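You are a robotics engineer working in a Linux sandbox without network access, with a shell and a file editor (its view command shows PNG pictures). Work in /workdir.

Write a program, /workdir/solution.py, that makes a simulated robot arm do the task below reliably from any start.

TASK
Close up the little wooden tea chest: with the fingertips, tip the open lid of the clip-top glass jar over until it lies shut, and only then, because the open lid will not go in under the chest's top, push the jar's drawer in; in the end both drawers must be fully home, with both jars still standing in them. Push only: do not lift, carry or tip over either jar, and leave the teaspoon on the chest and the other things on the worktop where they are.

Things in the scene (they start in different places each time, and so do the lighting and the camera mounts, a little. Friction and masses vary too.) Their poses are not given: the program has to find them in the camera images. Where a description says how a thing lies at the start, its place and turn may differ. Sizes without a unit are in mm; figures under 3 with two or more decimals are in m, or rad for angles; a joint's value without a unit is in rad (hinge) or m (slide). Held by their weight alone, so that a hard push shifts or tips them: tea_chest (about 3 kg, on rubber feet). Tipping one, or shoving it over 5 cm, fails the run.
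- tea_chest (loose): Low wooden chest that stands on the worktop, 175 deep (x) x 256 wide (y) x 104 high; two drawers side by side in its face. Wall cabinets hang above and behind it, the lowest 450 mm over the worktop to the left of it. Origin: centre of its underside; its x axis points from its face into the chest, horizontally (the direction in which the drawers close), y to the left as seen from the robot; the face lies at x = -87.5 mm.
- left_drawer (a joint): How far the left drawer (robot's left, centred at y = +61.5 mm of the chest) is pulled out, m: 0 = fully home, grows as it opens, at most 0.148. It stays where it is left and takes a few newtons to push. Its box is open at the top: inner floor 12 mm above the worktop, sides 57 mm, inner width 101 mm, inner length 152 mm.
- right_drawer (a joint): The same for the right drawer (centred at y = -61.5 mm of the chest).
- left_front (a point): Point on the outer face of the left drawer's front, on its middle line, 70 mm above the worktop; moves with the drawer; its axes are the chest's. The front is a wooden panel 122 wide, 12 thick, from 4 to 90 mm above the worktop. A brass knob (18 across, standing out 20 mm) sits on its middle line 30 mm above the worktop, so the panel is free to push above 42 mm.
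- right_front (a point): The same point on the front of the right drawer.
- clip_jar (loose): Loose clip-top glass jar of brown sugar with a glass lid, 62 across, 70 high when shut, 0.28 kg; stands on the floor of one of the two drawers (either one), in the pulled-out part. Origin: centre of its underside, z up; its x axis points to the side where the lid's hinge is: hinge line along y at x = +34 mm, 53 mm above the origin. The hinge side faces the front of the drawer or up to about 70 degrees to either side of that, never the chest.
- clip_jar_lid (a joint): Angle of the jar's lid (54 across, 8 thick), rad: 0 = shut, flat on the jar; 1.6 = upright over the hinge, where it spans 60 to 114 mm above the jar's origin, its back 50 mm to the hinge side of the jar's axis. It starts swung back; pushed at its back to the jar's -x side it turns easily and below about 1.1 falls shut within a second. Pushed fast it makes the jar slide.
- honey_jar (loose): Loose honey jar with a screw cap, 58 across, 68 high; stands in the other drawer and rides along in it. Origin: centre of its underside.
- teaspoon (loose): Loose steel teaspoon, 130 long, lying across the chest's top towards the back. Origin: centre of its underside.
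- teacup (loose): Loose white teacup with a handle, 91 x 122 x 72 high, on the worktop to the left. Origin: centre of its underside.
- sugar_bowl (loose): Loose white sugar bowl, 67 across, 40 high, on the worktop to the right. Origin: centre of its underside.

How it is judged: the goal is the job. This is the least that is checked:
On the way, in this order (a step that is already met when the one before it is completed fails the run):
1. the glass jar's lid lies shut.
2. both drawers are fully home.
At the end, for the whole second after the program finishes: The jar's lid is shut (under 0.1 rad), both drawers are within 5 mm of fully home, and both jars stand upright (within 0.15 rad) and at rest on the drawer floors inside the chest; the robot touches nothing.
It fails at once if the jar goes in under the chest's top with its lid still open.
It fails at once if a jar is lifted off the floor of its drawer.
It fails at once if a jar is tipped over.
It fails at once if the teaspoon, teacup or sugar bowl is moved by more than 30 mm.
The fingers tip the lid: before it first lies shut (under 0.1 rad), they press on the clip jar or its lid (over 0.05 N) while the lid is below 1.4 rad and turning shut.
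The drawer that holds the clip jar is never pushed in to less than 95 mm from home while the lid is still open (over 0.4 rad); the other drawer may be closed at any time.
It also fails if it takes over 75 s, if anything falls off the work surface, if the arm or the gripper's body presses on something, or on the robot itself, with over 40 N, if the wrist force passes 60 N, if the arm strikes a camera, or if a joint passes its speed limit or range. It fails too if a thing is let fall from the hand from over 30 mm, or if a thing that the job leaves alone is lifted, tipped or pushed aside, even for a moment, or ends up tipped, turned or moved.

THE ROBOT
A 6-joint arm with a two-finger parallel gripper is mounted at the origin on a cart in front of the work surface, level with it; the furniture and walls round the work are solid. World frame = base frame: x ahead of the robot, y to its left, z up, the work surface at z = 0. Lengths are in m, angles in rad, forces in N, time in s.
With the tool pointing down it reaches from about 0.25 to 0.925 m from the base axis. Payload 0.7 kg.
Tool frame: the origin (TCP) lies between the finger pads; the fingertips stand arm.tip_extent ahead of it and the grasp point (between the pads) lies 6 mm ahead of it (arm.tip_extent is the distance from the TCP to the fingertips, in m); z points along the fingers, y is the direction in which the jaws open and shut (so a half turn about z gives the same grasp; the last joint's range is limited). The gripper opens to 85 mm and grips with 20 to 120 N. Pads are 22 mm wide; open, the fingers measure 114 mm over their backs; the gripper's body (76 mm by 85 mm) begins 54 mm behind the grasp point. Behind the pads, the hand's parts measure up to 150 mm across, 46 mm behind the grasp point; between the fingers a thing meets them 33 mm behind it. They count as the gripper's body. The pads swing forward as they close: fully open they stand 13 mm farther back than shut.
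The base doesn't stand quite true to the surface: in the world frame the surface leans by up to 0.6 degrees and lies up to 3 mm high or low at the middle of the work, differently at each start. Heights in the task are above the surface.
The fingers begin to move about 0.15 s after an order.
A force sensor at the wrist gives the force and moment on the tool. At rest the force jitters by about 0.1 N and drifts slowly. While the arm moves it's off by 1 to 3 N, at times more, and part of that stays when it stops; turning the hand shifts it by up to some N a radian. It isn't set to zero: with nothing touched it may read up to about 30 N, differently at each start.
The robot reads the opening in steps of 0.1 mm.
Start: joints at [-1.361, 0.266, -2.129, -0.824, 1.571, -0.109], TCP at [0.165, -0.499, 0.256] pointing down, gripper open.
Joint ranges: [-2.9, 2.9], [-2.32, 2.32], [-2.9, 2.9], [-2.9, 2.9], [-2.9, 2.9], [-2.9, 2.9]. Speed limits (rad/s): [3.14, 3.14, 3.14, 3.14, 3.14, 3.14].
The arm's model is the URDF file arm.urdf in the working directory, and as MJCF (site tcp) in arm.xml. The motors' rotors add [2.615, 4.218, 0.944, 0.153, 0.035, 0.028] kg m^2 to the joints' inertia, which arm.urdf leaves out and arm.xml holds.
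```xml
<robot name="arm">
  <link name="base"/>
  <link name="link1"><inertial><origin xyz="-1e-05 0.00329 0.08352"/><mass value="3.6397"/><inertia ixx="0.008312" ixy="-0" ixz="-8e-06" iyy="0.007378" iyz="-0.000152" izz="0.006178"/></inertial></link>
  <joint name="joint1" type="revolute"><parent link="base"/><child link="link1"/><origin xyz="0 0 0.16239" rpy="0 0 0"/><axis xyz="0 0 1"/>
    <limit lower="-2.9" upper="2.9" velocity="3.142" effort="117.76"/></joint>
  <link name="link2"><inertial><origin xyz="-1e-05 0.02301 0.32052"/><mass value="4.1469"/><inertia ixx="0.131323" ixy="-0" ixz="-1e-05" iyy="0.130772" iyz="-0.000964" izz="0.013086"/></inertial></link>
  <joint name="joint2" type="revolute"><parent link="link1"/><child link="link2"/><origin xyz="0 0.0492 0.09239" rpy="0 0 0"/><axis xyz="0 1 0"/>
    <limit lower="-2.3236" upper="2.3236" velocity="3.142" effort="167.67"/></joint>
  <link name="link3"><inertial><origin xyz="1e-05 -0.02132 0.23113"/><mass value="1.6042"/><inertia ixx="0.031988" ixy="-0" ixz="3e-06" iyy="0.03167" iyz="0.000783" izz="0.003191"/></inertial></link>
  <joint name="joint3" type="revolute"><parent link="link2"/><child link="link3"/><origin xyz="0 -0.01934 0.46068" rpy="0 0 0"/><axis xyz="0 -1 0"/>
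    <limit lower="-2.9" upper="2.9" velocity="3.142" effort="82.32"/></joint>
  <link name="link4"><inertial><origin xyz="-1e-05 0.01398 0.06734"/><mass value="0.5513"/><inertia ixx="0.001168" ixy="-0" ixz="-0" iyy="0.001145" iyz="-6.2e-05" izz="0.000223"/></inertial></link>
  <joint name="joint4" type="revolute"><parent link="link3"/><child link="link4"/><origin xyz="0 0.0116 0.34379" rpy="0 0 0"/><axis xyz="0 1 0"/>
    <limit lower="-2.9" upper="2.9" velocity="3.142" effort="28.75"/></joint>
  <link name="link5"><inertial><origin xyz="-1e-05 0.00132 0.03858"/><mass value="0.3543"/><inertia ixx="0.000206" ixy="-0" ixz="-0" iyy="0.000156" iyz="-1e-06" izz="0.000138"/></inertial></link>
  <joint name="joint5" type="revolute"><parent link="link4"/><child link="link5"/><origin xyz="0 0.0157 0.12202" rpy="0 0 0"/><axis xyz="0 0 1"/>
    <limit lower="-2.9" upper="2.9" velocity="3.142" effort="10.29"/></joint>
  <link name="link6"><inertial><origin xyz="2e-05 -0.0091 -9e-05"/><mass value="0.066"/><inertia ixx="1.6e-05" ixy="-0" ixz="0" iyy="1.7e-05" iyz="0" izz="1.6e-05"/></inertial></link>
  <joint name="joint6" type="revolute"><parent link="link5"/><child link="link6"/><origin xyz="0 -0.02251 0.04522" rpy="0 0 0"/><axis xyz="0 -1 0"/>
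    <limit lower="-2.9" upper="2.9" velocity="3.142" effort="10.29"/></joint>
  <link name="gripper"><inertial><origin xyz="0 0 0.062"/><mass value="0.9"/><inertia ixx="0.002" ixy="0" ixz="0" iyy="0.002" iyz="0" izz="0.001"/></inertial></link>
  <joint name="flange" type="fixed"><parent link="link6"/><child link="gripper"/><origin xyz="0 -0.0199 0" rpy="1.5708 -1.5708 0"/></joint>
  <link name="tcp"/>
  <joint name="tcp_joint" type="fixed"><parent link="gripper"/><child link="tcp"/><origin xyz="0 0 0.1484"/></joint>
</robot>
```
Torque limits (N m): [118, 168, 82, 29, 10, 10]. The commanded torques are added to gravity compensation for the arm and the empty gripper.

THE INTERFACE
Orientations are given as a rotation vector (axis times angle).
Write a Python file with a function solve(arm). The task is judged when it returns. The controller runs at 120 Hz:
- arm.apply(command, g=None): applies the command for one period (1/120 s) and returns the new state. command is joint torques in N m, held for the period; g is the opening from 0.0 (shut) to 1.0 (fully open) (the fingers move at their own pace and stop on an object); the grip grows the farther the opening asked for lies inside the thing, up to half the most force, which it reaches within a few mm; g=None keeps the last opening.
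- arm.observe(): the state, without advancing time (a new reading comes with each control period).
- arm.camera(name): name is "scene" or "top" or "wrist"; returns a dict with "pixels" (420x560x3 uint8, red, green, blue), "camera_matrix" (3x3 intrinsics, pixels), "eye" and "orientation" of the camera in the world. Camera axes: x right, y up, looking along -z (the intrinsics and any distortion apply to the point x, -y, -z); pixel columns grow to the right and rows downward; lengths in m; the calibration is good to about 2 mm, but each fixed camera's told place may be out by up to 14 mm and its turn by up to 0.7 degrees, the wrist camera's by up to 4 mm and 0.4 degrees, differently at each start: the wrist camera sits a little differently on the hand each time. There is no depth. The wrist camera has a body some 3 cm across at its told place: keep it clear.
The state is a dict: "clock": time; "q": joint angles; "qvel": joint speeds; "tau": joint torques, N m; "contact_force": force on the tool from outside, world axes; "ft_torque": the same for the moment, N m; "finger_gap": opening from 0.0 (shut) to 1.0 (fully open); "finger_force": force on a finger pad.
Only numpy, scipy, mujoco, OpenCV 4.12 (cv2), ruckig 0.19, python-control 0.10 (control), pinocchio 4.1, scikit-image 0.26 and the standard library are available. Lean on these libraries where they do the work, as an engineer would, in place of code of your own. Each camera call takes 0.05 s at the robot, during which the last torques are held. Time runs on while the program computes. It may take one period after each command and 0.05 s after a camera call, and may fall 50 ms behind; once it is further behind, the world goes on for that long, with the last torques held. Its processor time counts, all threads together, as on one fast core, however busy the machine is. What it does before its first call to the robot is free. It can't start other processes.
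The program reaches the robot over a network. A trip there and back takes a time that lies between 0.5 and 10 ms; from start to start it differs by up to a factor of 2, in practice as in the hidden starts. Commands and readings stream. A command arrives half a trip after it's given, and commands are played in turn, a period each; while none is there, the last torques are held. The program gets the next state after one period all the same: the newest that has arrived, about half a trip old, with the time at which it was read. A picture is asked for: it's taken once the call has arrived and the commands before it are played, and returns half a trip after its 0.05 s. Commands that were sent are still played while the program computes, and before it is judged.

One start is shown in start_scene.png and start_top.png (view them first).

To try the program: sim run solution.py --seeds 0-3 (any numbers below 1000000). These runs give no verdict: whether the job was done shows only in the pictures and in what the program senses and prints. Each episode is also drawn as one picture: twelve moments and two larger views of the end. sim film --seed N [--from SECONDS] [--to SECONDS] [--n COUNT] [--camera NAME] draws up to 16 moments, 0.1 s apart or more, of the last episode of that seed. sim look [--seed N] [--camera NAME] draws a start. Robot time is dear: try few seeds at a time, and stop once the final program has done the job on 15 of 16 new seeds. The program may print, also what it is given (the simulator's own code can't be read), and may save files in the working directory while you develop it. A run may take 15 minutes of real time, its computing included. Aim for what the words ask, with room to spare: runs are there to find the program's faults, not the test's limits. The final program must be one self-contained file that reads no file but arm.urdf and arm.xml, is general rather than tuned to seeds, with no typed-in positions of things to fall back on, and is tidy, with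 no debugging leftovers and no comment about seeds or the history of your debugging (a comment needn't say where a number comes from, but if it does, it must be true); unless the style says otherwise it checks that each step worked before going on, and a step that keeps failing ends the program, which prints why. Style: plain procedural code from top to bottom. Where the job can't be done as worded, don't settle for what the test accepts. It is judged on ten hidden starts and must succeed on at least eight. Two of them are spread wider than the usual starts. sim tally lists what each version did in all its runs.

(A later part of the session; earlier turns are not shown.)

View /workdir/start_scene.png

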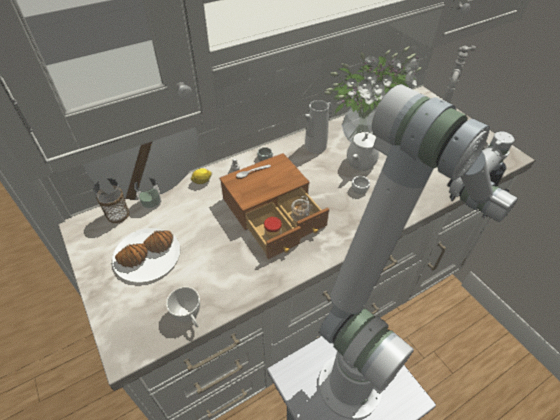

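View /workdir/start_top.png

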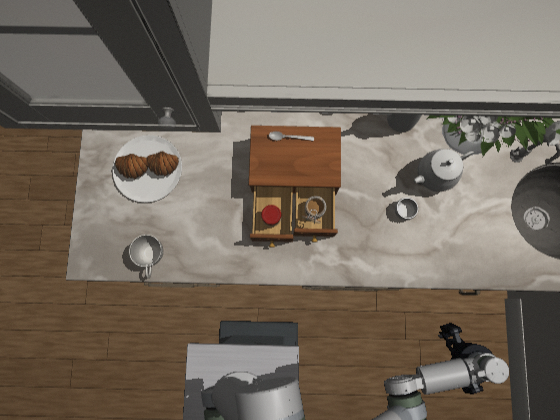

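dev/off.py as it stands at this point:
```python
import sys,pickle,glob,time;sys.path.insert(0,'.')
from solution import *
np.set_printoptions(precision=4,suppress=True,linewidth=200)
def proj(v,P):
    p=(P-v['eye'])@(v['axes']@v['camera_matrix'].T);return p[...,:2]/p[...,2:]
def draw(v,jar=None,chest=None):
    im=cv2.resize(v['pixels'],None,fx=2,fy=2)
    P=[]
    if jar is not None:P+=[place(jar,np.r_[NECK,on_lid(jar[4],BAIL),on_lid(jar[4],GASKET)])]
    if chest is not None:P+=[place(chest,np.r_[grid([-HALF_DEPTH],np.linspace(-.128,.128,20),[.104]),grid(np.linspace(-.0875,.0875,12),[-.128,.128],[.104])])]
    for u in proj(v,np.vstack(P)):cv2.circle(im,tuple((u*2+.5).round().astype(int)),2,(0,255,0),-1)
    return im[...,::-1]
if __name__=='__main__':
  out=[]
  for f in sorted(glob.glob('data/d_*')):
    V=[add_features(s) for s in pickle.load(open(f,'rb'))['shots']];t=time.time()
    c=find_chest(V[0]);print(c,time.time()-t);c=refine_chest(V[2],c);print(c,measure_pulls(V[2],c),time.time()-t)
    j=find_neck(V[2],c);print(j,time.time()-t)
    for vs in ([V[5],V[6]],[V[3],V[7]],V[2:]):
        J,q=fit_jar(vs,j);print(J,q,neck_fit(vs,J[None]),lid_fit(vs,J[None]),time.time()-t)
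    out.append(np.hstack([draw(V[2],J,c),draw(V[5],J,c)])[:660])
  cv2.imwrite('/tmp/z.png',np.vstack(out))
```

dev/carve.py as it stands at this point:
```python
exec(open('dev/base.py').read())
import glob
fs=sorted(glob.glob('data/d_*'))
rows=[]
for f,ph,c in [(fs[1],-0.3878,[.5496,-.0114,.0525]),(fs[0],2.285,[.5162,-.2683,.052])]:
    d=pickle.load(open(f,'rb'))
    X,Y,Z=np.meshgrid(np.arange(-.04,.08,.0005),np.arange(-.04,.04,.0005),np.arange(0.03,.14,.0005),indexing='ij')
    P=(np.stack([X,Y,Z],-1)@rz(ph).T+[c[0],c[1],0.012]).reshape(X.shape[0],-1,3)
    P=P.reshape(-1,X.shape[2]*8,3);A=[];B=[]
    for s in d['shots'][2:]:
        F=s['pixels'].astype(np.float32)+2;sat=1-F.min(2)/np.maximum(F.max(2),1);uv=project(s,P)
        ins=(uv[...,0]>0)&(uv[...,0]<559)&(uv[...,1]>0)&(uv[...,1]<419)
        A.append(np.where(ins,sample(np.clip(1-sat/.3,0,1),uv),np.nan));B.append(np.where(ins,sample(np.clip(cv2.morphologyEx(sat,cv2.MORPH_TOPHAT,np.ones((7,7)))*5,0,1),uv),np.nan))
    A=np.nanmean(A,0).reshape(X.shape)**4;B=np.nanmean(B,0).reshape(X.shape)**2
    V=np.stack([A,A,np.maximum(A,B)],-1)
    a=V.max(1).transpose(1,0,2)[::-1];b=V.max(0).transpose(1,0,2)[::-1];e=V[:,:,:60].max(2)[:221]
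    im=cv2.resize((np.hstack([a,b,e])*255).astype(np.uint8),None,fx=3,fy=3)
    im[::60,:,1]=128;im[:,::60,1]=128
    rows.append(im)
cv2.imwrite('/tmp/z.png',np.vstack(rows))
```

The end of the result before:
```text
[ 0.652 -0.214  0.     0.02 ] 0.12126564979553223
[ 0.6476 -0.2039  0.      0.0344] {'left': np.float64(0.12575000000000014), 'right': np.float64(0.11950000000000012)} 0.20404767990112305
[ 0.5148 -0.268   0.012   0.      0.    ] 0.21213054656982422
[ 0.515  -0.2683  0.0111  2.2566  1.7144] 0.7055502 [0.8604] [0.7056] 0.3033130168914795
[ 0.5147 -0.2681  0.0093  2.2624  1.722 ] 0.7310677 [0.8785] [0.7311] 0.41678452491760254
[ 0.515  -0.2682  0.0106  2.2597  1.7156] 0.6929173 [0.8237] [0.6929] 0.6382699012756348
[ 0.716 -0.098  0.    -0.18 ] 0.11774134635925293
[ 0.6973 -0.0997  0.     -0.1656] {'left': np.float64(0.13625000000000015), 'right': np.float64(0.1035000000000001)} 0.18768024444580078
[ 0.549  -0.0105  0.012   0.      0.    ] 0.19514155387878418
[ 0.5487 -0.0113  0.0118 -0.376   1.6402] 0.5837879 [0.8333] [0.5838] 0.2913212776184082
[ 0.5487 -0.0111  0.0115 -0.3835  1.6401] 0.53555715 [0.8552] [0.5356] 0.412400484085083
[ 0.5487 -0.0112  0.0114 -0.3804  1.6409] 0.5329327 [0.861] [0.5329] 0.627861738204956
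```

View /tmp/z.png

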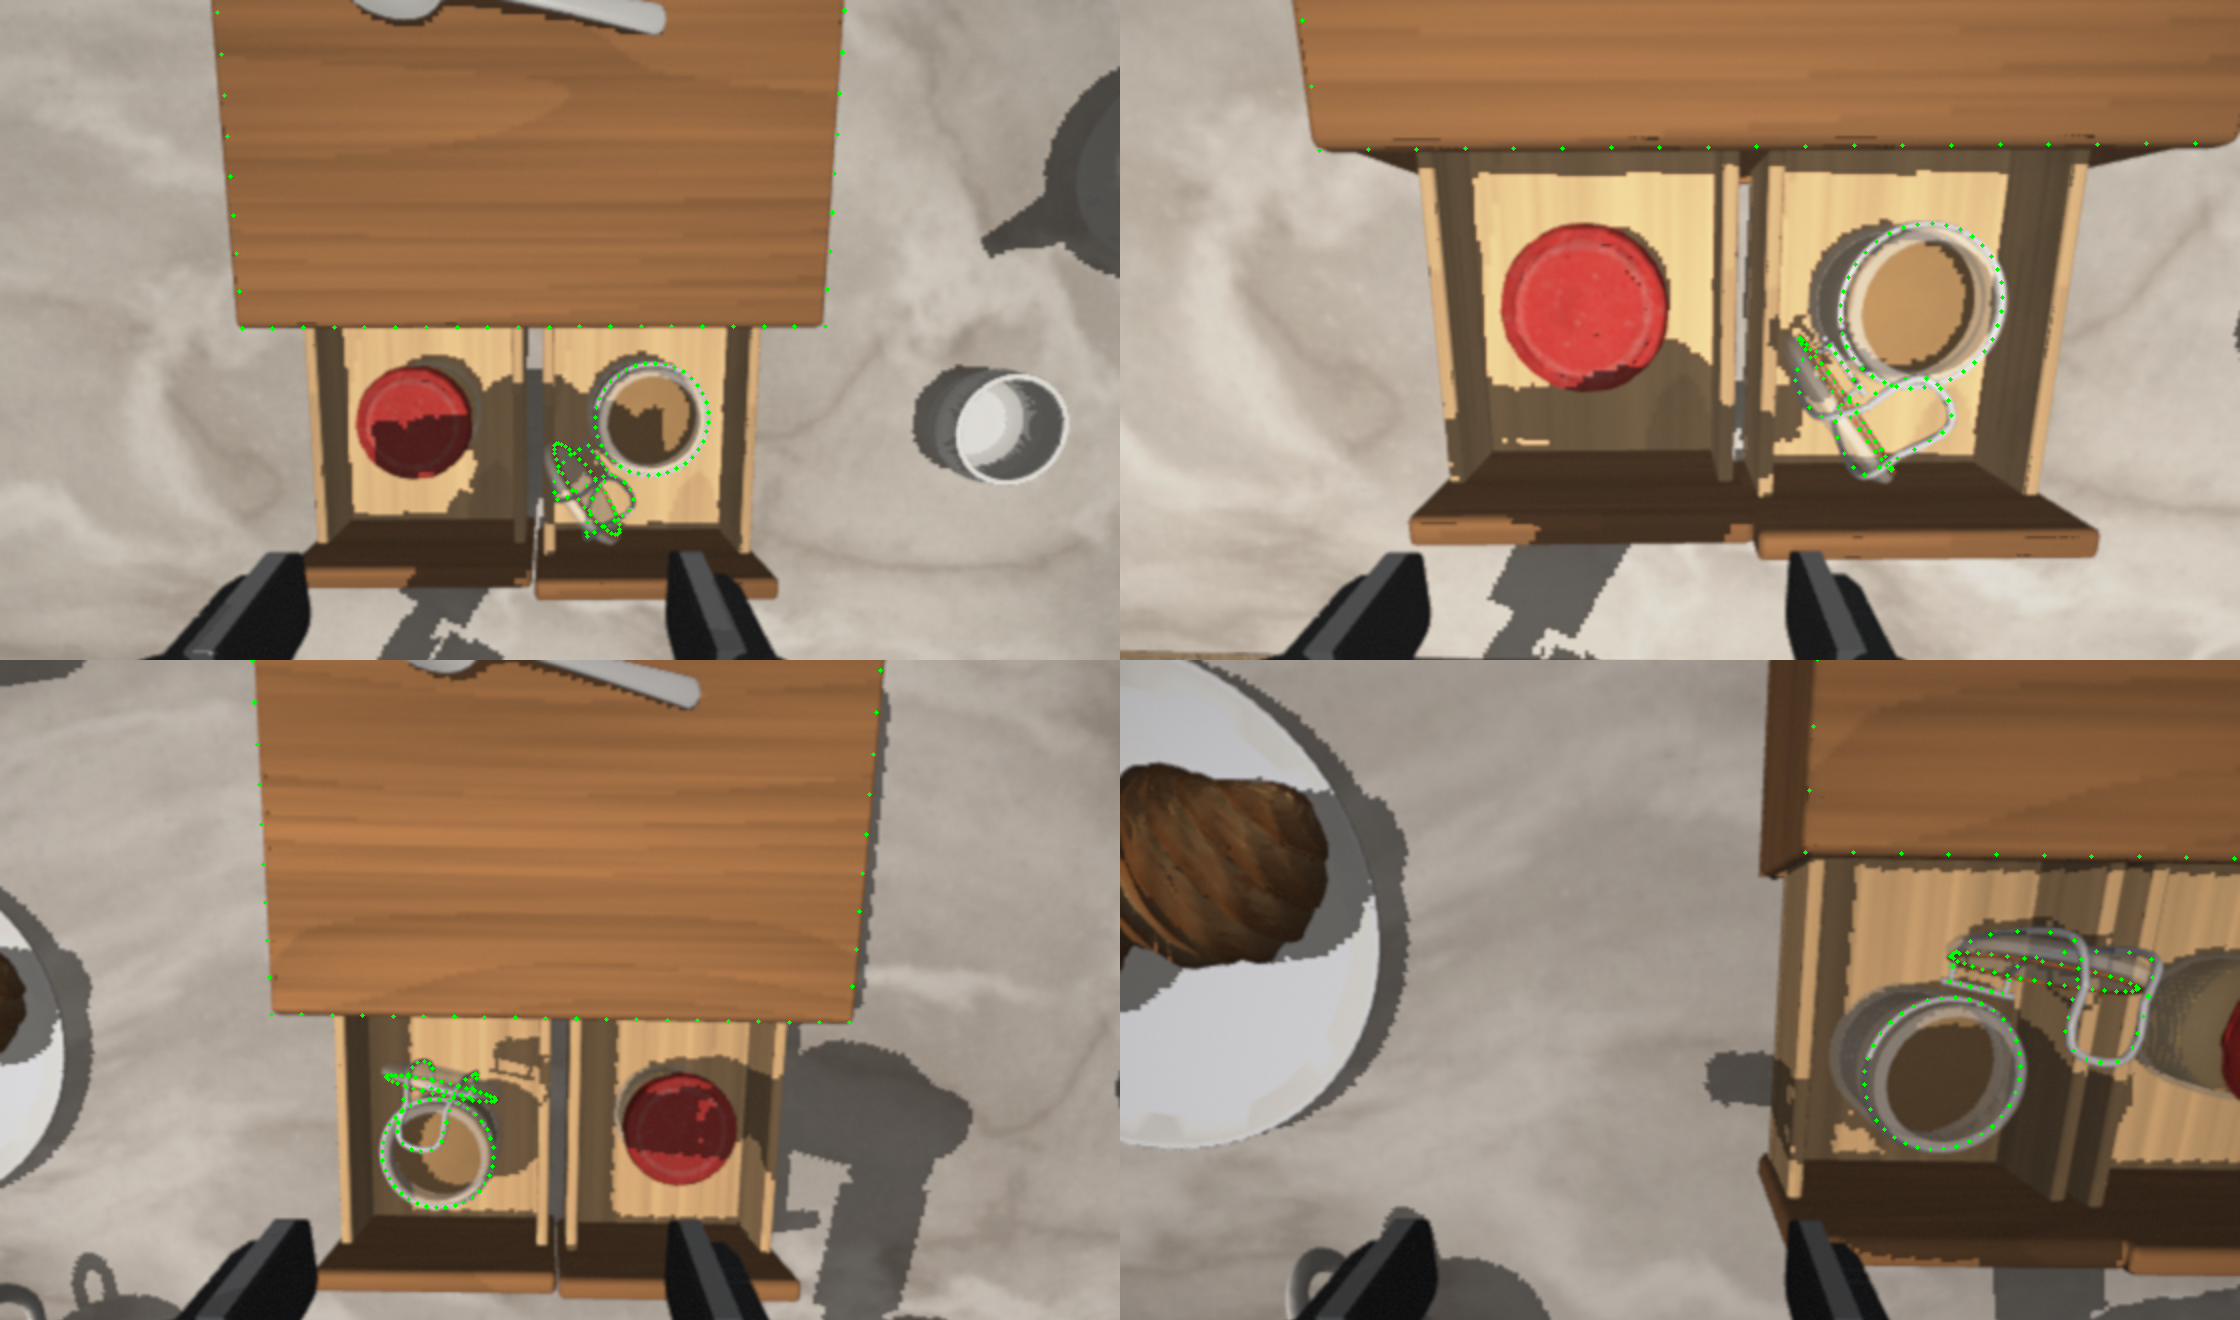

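```bash
cd /workdir; cat > dev/rec_tail.py <<'E'

_solve=solve
def solve(arm):
    import pickle
    class P:
        tip_extent=arm.tip_extent
        def observe(s): return arm.observe()
        def apply(s,t,g=None):
            st=arm.apply(t,g);log.append(np.r_[st['clock'],st['q'],st['qvel'],t,st['contact_force'],st['finger_gap'],ref[0]]);return st
        def camera(s,n):
            c=arm.camera(n);shots.append(dict(c,t=arm.observe()['clock'],name=n));return c
    global servo
    old=servo;ref=[np.full(6,np.nan)]
    def servo(robot,q,*a):
        ref[0]=q;old(robot,q,*a);ref[0]=np.full(6,np.nan)
    log=[];shots=[]
    try:_solve(P())
    finally:
        servo=old
        name='data/r_%d.pkl'%(abs(shots[0]['eye'][0])*1e6);print(name)
        pickle.dump(dict(log=np.array(log),shots=shots),open(name,'wb'))
E
cat solution.py dev/rec_tail.py > dev/rec.py; sim run dev/rec.py --seeds 3
```

```text
seed 3: ran (44.48 s, 0.6 s of it while the program computed)
  peaks (forces smoothed over 0.04 s; joint_speed as a share of its limit): {'wrist_N': 13.74, 'joint_speed': 0.44}
  printed:
    chest at [ 0.648  -0.2025], turned 0.033 rad
    jar at [ 0.5151 -0.2682  0.0101], hinge toward 2.26, lid at 1.72 rad (fit 0.71)
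    jar at [ 0.5176 -0.2717  0.0098], hinge toward 2.24, lid at 0.82 rad (fit 0.43)
    jar at [ 0.5176 -0.2715  0.0112], hinge toward 2.25, lid at -0.01 rad (fit 0.35)
    chest at [ 0.6481 -0.2027]; left drawer seen 126.3 mm out, right drawer seen 132.3 mm out
    left drawer felt to stop 8.3 mm from home
    right drawer felt to stop 8.2 mm from home
    chest at [ 0.6412 -0.2029]; left drawer seen 2.8 mm out, right drawer seen 2.8 mm out
    done: the lid is shut and both drawers are home
    data/r_293006.pkl
seed 3 drawn, picture: /workdir/pics/film_4_3.png
1 run
```

```bash
cd /workdir; cat > dev/show.py <<'E'
import sys;sys.path.insert(0,'dev')
from off import *
d=pickle.load(open(sys.argv[1],'rb'));S=d['shots'][1:];L=d['log']
ims=[cv2.putText(s['pixels'][...,::-1].copy(),'%.1f'%s['t'],(5,410),0,.8,(0,255,255),2) for s in S]
while len(ims)%4:ims.append(0*ims[0])
cv2.imwrite('/tmp/z.png',np.vstack([np.hstack(ims[i:i+4]) for i in range(0,len(ims),4)]))
tips=[];err=[]
for r in L:
    p,R=tool_pose(r[1:7]);tips.append(p+R.apply([0,0,.025]))
    if np.isfinite(r[23]):p2,R2=tool_pose(r[23:29]);err.append(p2+R2.apply([0,0,.025])-tips[-1])
    else:err.append(np.zeros(3))
tips=np.array(tips);err=np.array(err)
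W=2000;im=np.full((1000,W,3),255,np.uint8);T=L[-1,0]
for k,(Y,sc) in enumerate([(tips-tips.mean(0),700),(err,30000),(L[:,19:22]-L[10,19:22],14)]):
    y0=[150,400,750][k];cv2.line(im,(0,y0),(W,y0),(200,200,200))
    for i in range(3):cv2.polylines(im,[np.c_[L[:,0]/T*W,y0-Y[:,i]*sc].astype(np.int32)],False,[(0,0,255),(0,150,0),(255,0,0)][i])
for y in (400-90,400+90,750-70,750+70,750+140):cv2.line(im,(0,y),(W,y),(220,220,220))
for t in range(0,int(T),2):cv2.putText(im,str(t),(int(t/T*W),990),0,.5,(0,0,0))
cv2.imwrite('/tmp/p.png',im);print('min q3',L[:,3].min(),'max err',abs(err).max(0))
E
python dev/show.py data/r_293006.pkl
```

View /tmp/z.png

View /tmp/p.png

View /workdir/pics/film_4_3.png

```text
min q3 -2.6390318925925076 max err [0.0019 0.0022 0.0019]
```

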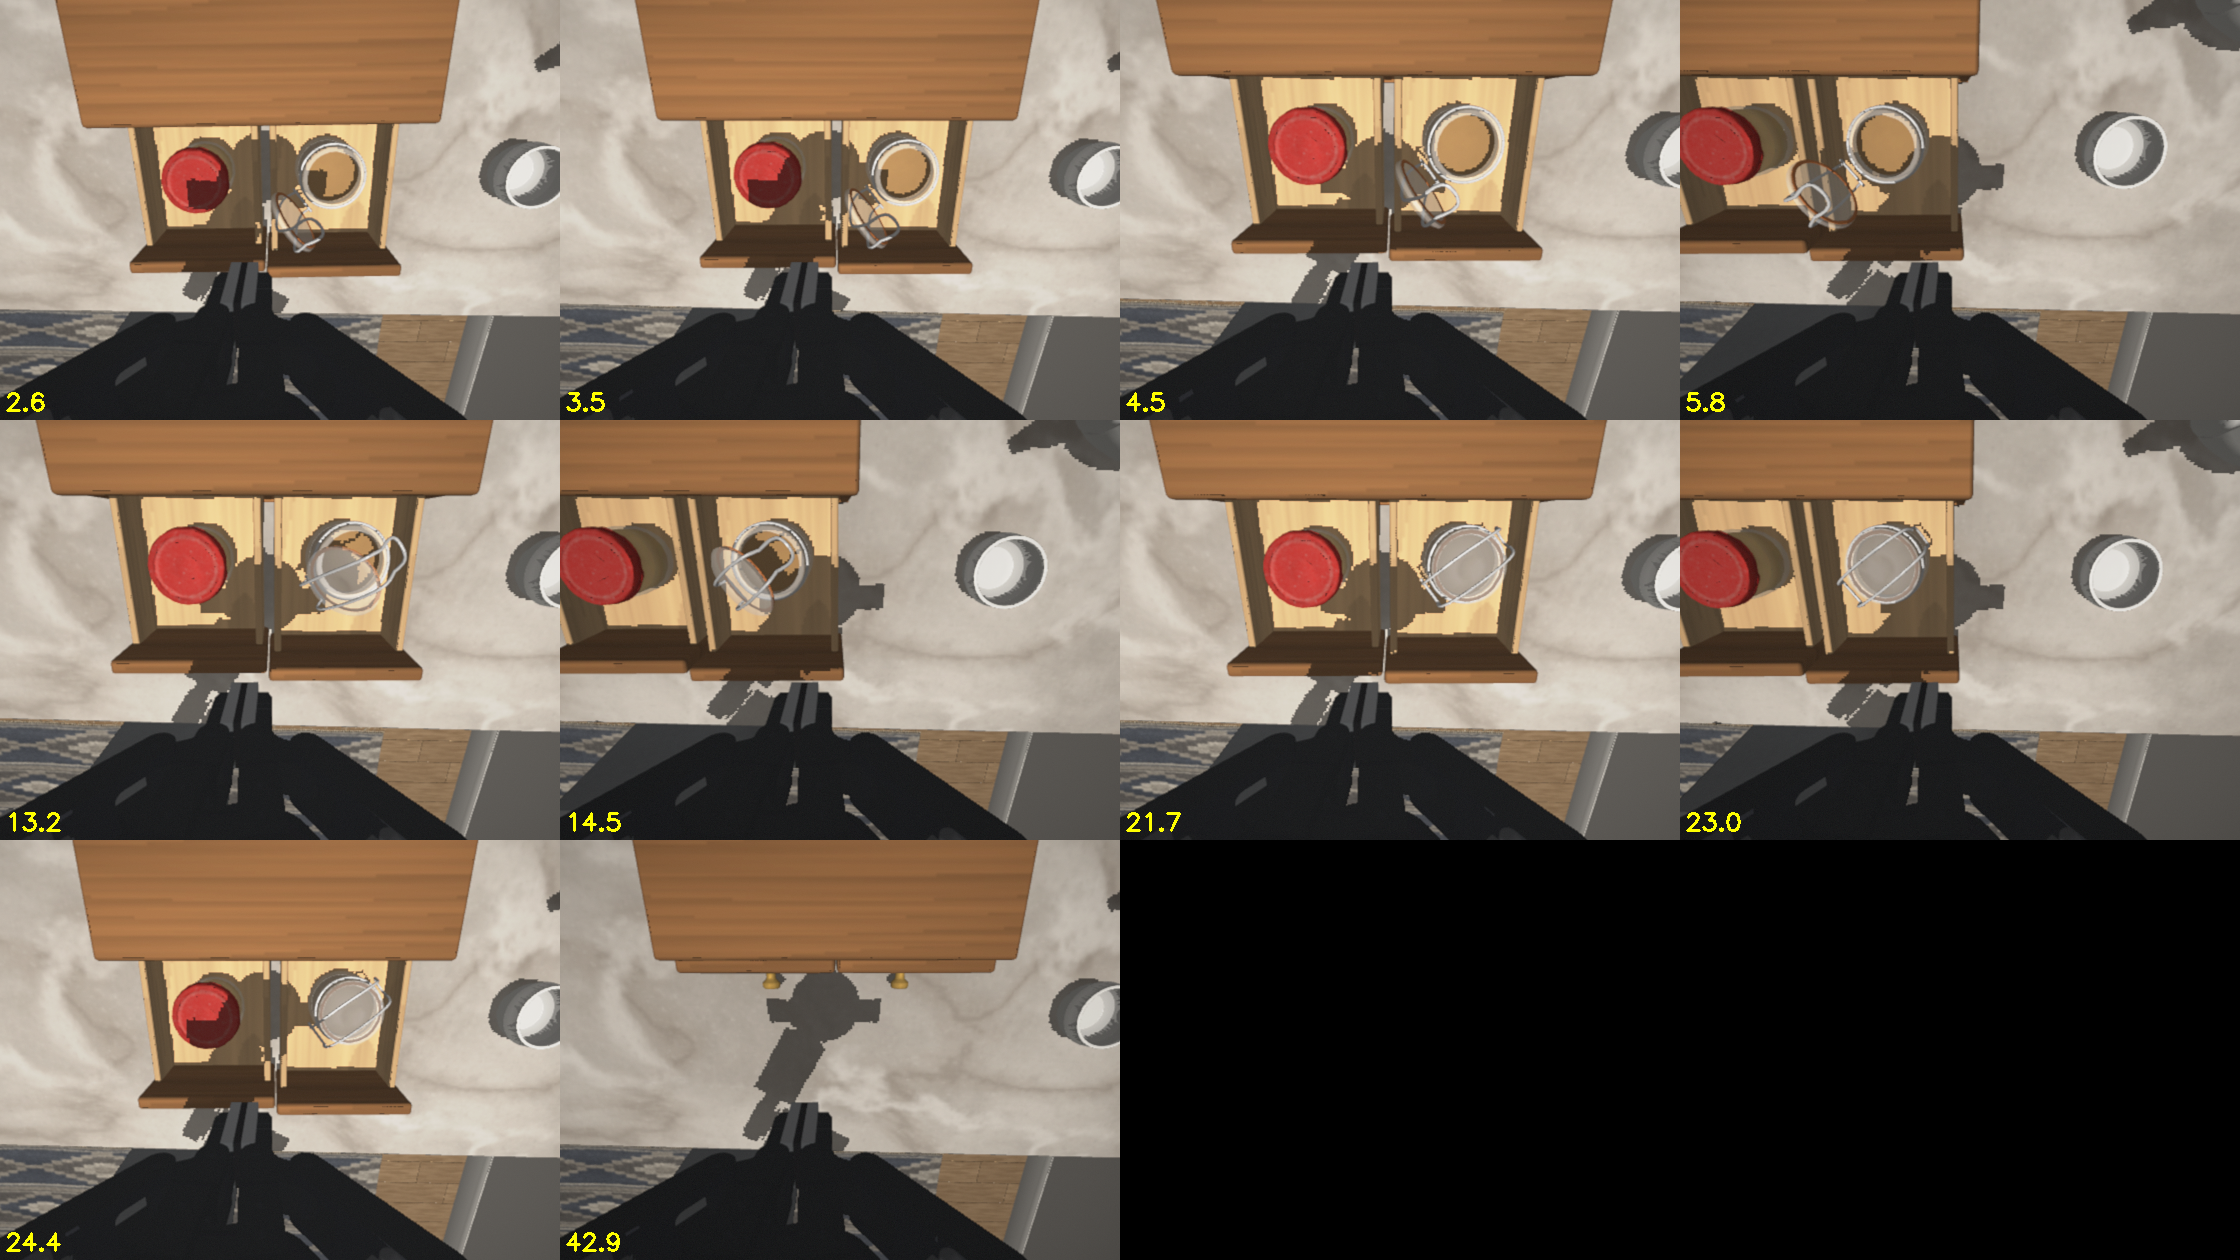

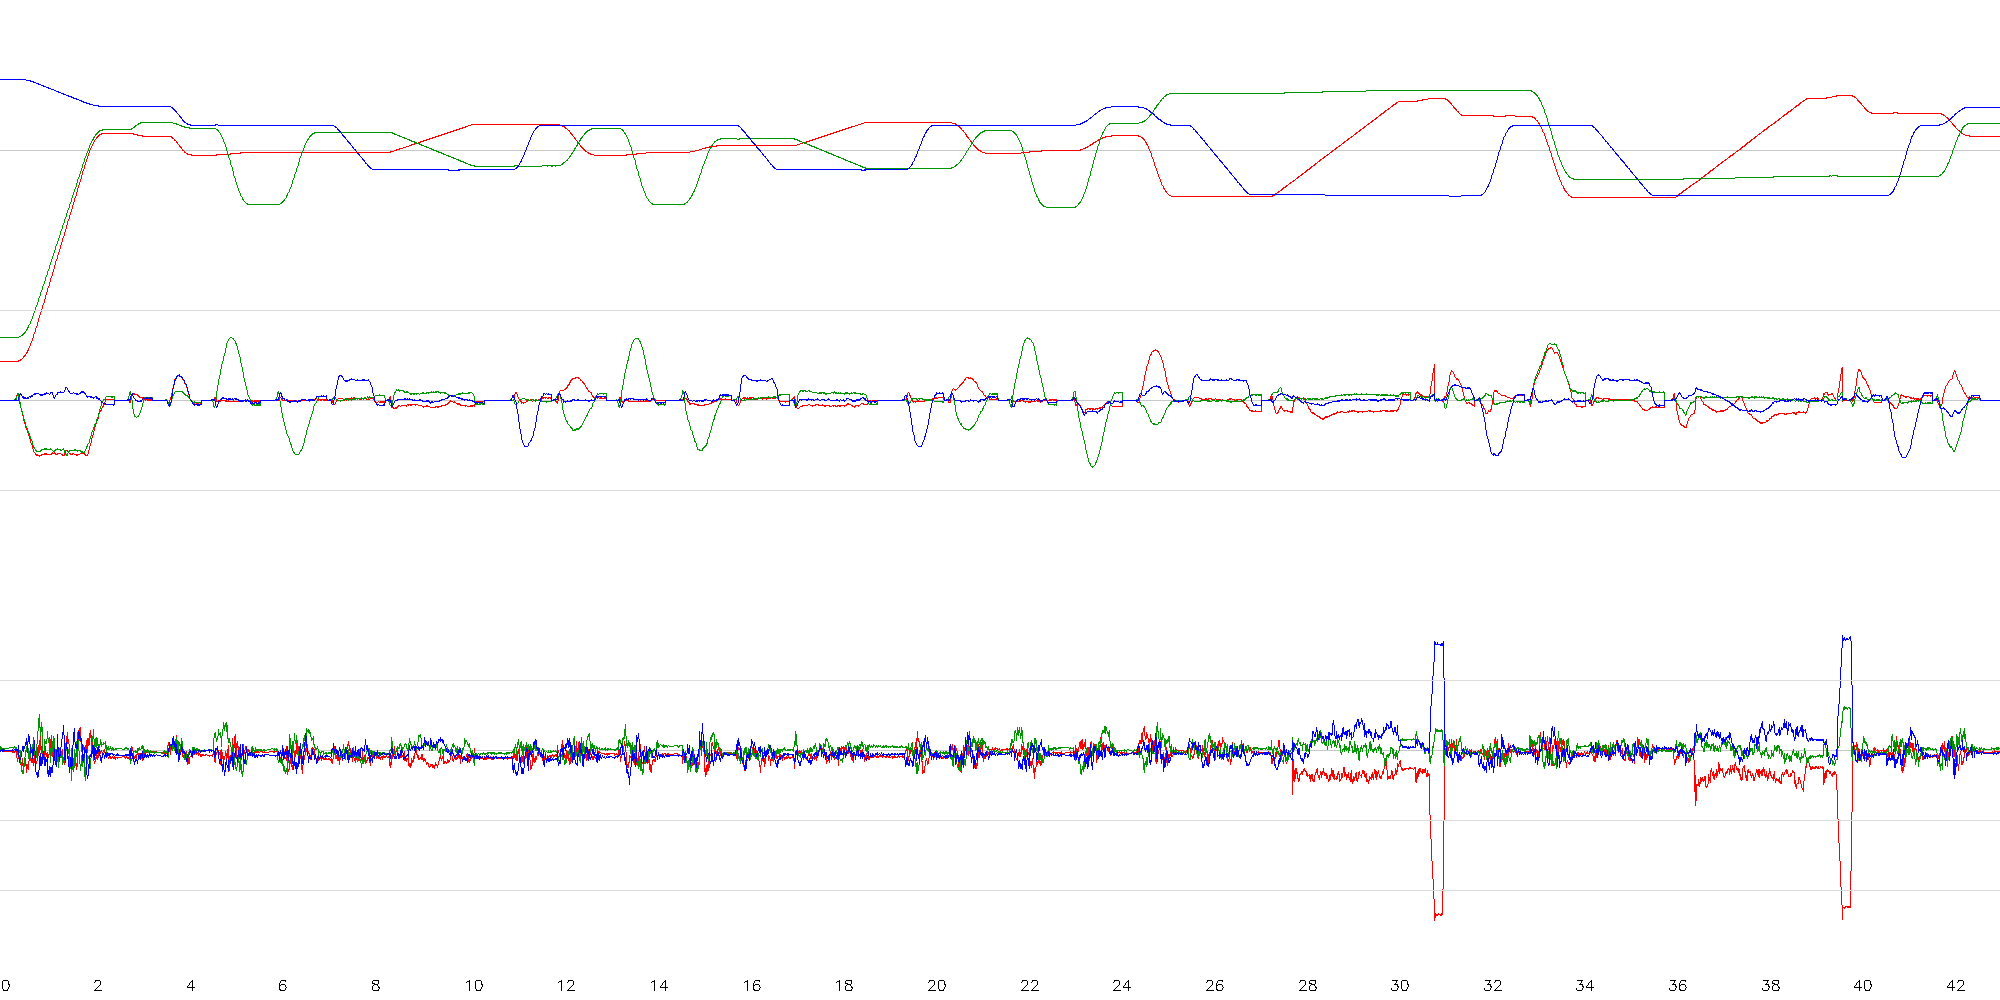

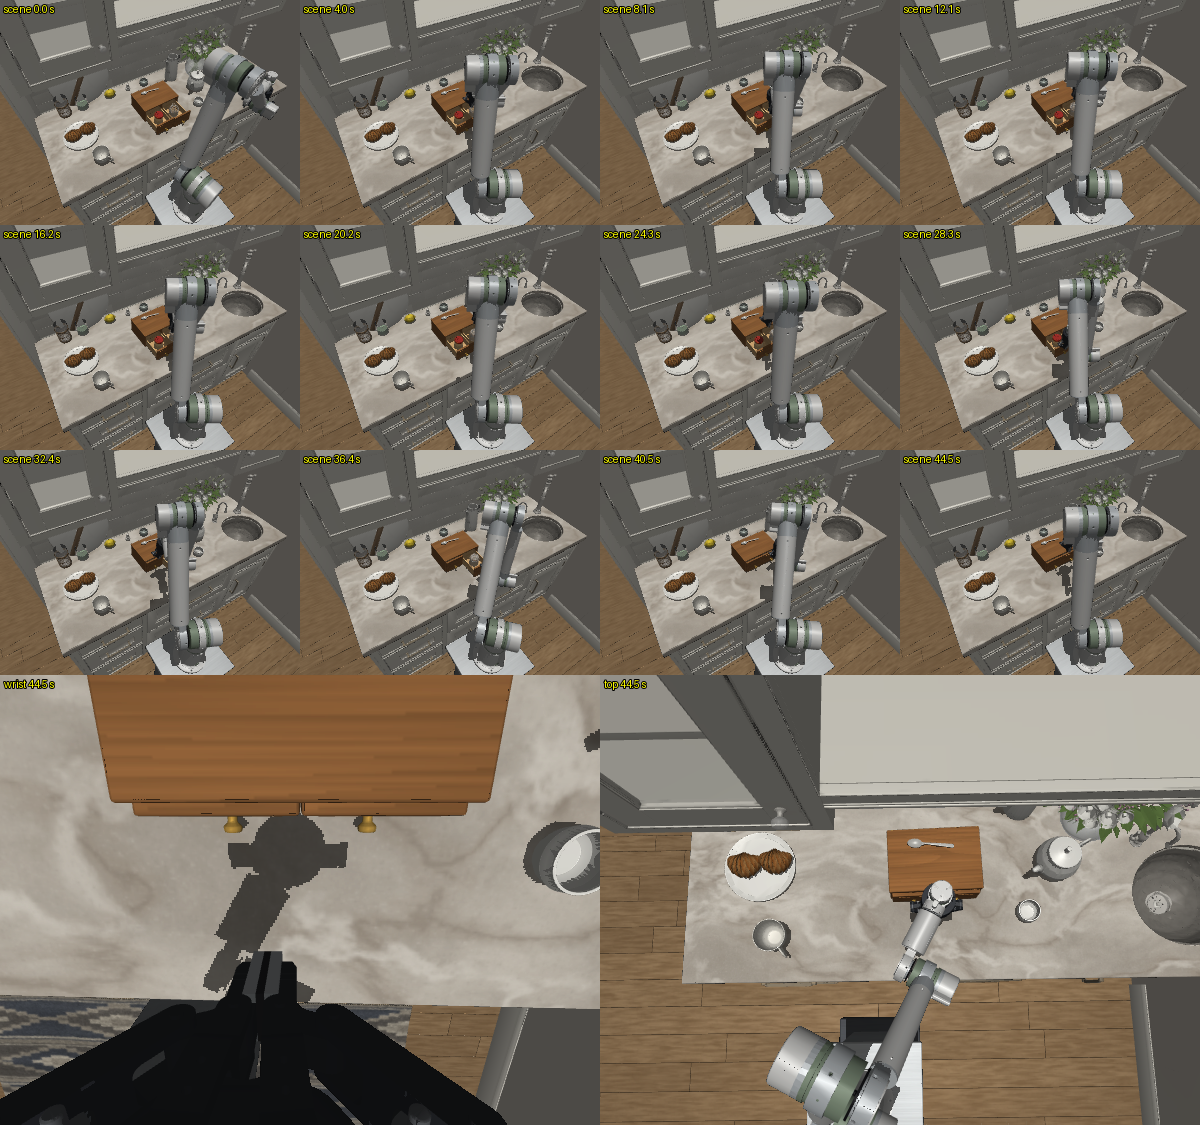

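```bash
cd /workdir; sim film --seed 3 --from 8.4 --to 11.4 --n 16 --camera wrist; sim film --seed 3 --from 17.2 --to 20.2 --n 16 --camera wrist; python - <<'E'
import sys;sys.path.insert(0,'dev')
from off import *
d=pickle.load(open(sorted(glob.glob('data/d_*'))[1],'rb'));v=add_features(d['shots'][5]);c=np.array([0.6973,-0.0997,0,-0.1656])
def pic(v,c,box,S):
    im=cv2.resize(v['pixels'],None,fx=S,fy=S,interpolation=cv2.INTER_CUBIC)
    for y,col in ((.128,(0,255,0)),(.1225,(255,0,0)),(.118,(0,100,255))):
      for sg in (1,-1):
        for z in (0.003,.05,.092):
            u=proj(v,place(c,[-.0875,sg*y,z]));cv2.circle(im,tuple(((u+.5)*S).round().astype(int)),2,col,-1)
    return im[box[1]*S:box[3]*S,box[0]*S:box[2]*S]
a=pic(v,c,(290,70,390,150),9)
v=add_features(pickle.load(open('data/r_293006.pkl','rb'))['shots'][3]);b=pic(v,np.array([.648,-.2025,-.001,.033]),(40,50,140,130),9)
cv2.imwrite('/tmp/z.png',(255*(np.hstack([a,b])[...,::-1]/255)**.6).astype(np.uint8))
E
```

View /tmp/z.png

```text
picture: /workdir/pics/part_0_3.png
picture: /workdir/pics/part_1_3.png
```

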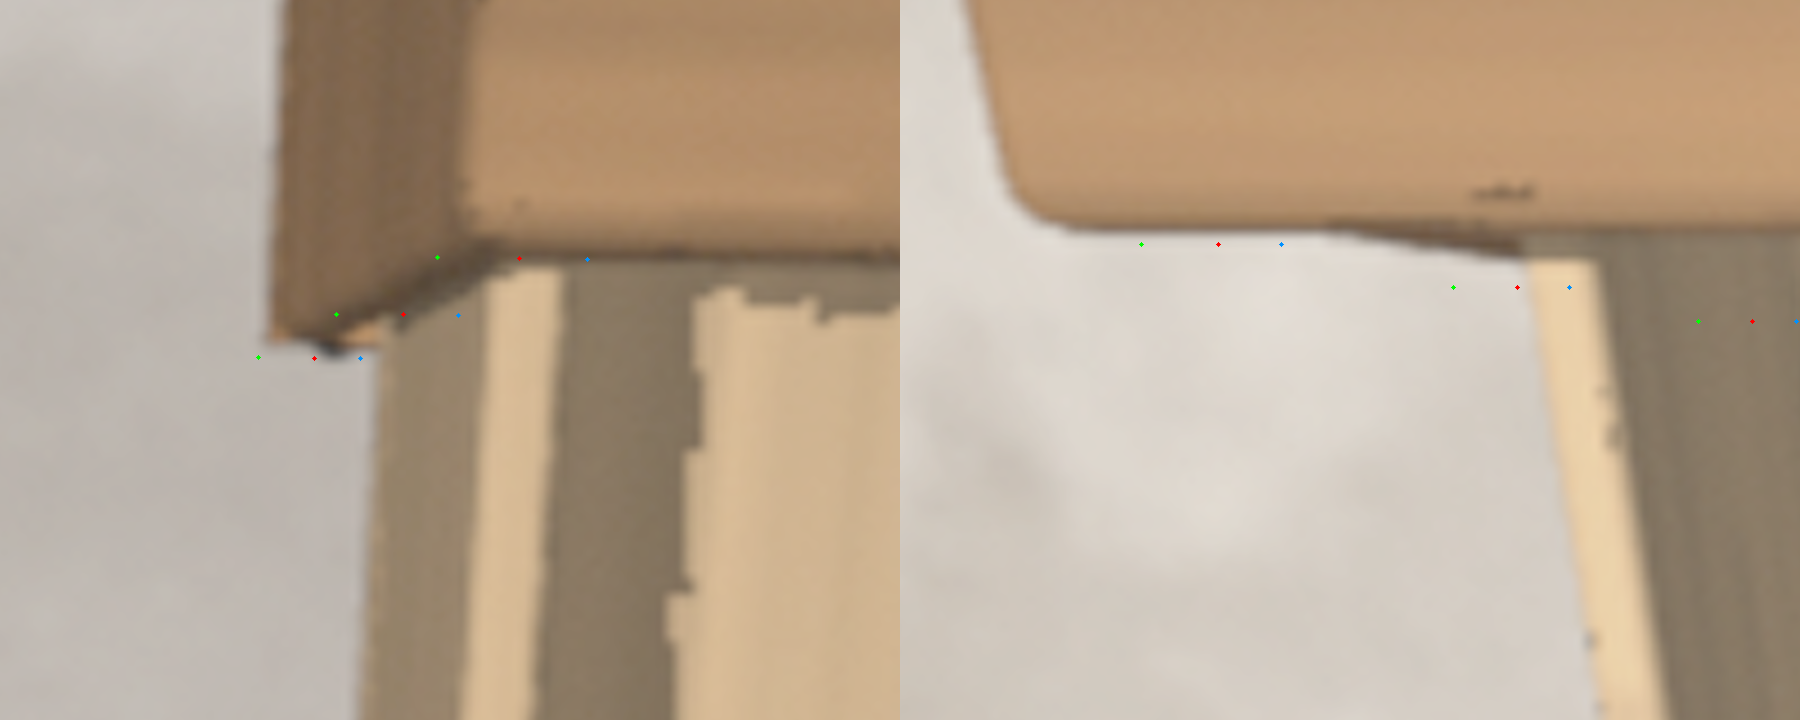

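View /workdir/pics/part_0_3.png

View /workdir/pics/part_1_3.png

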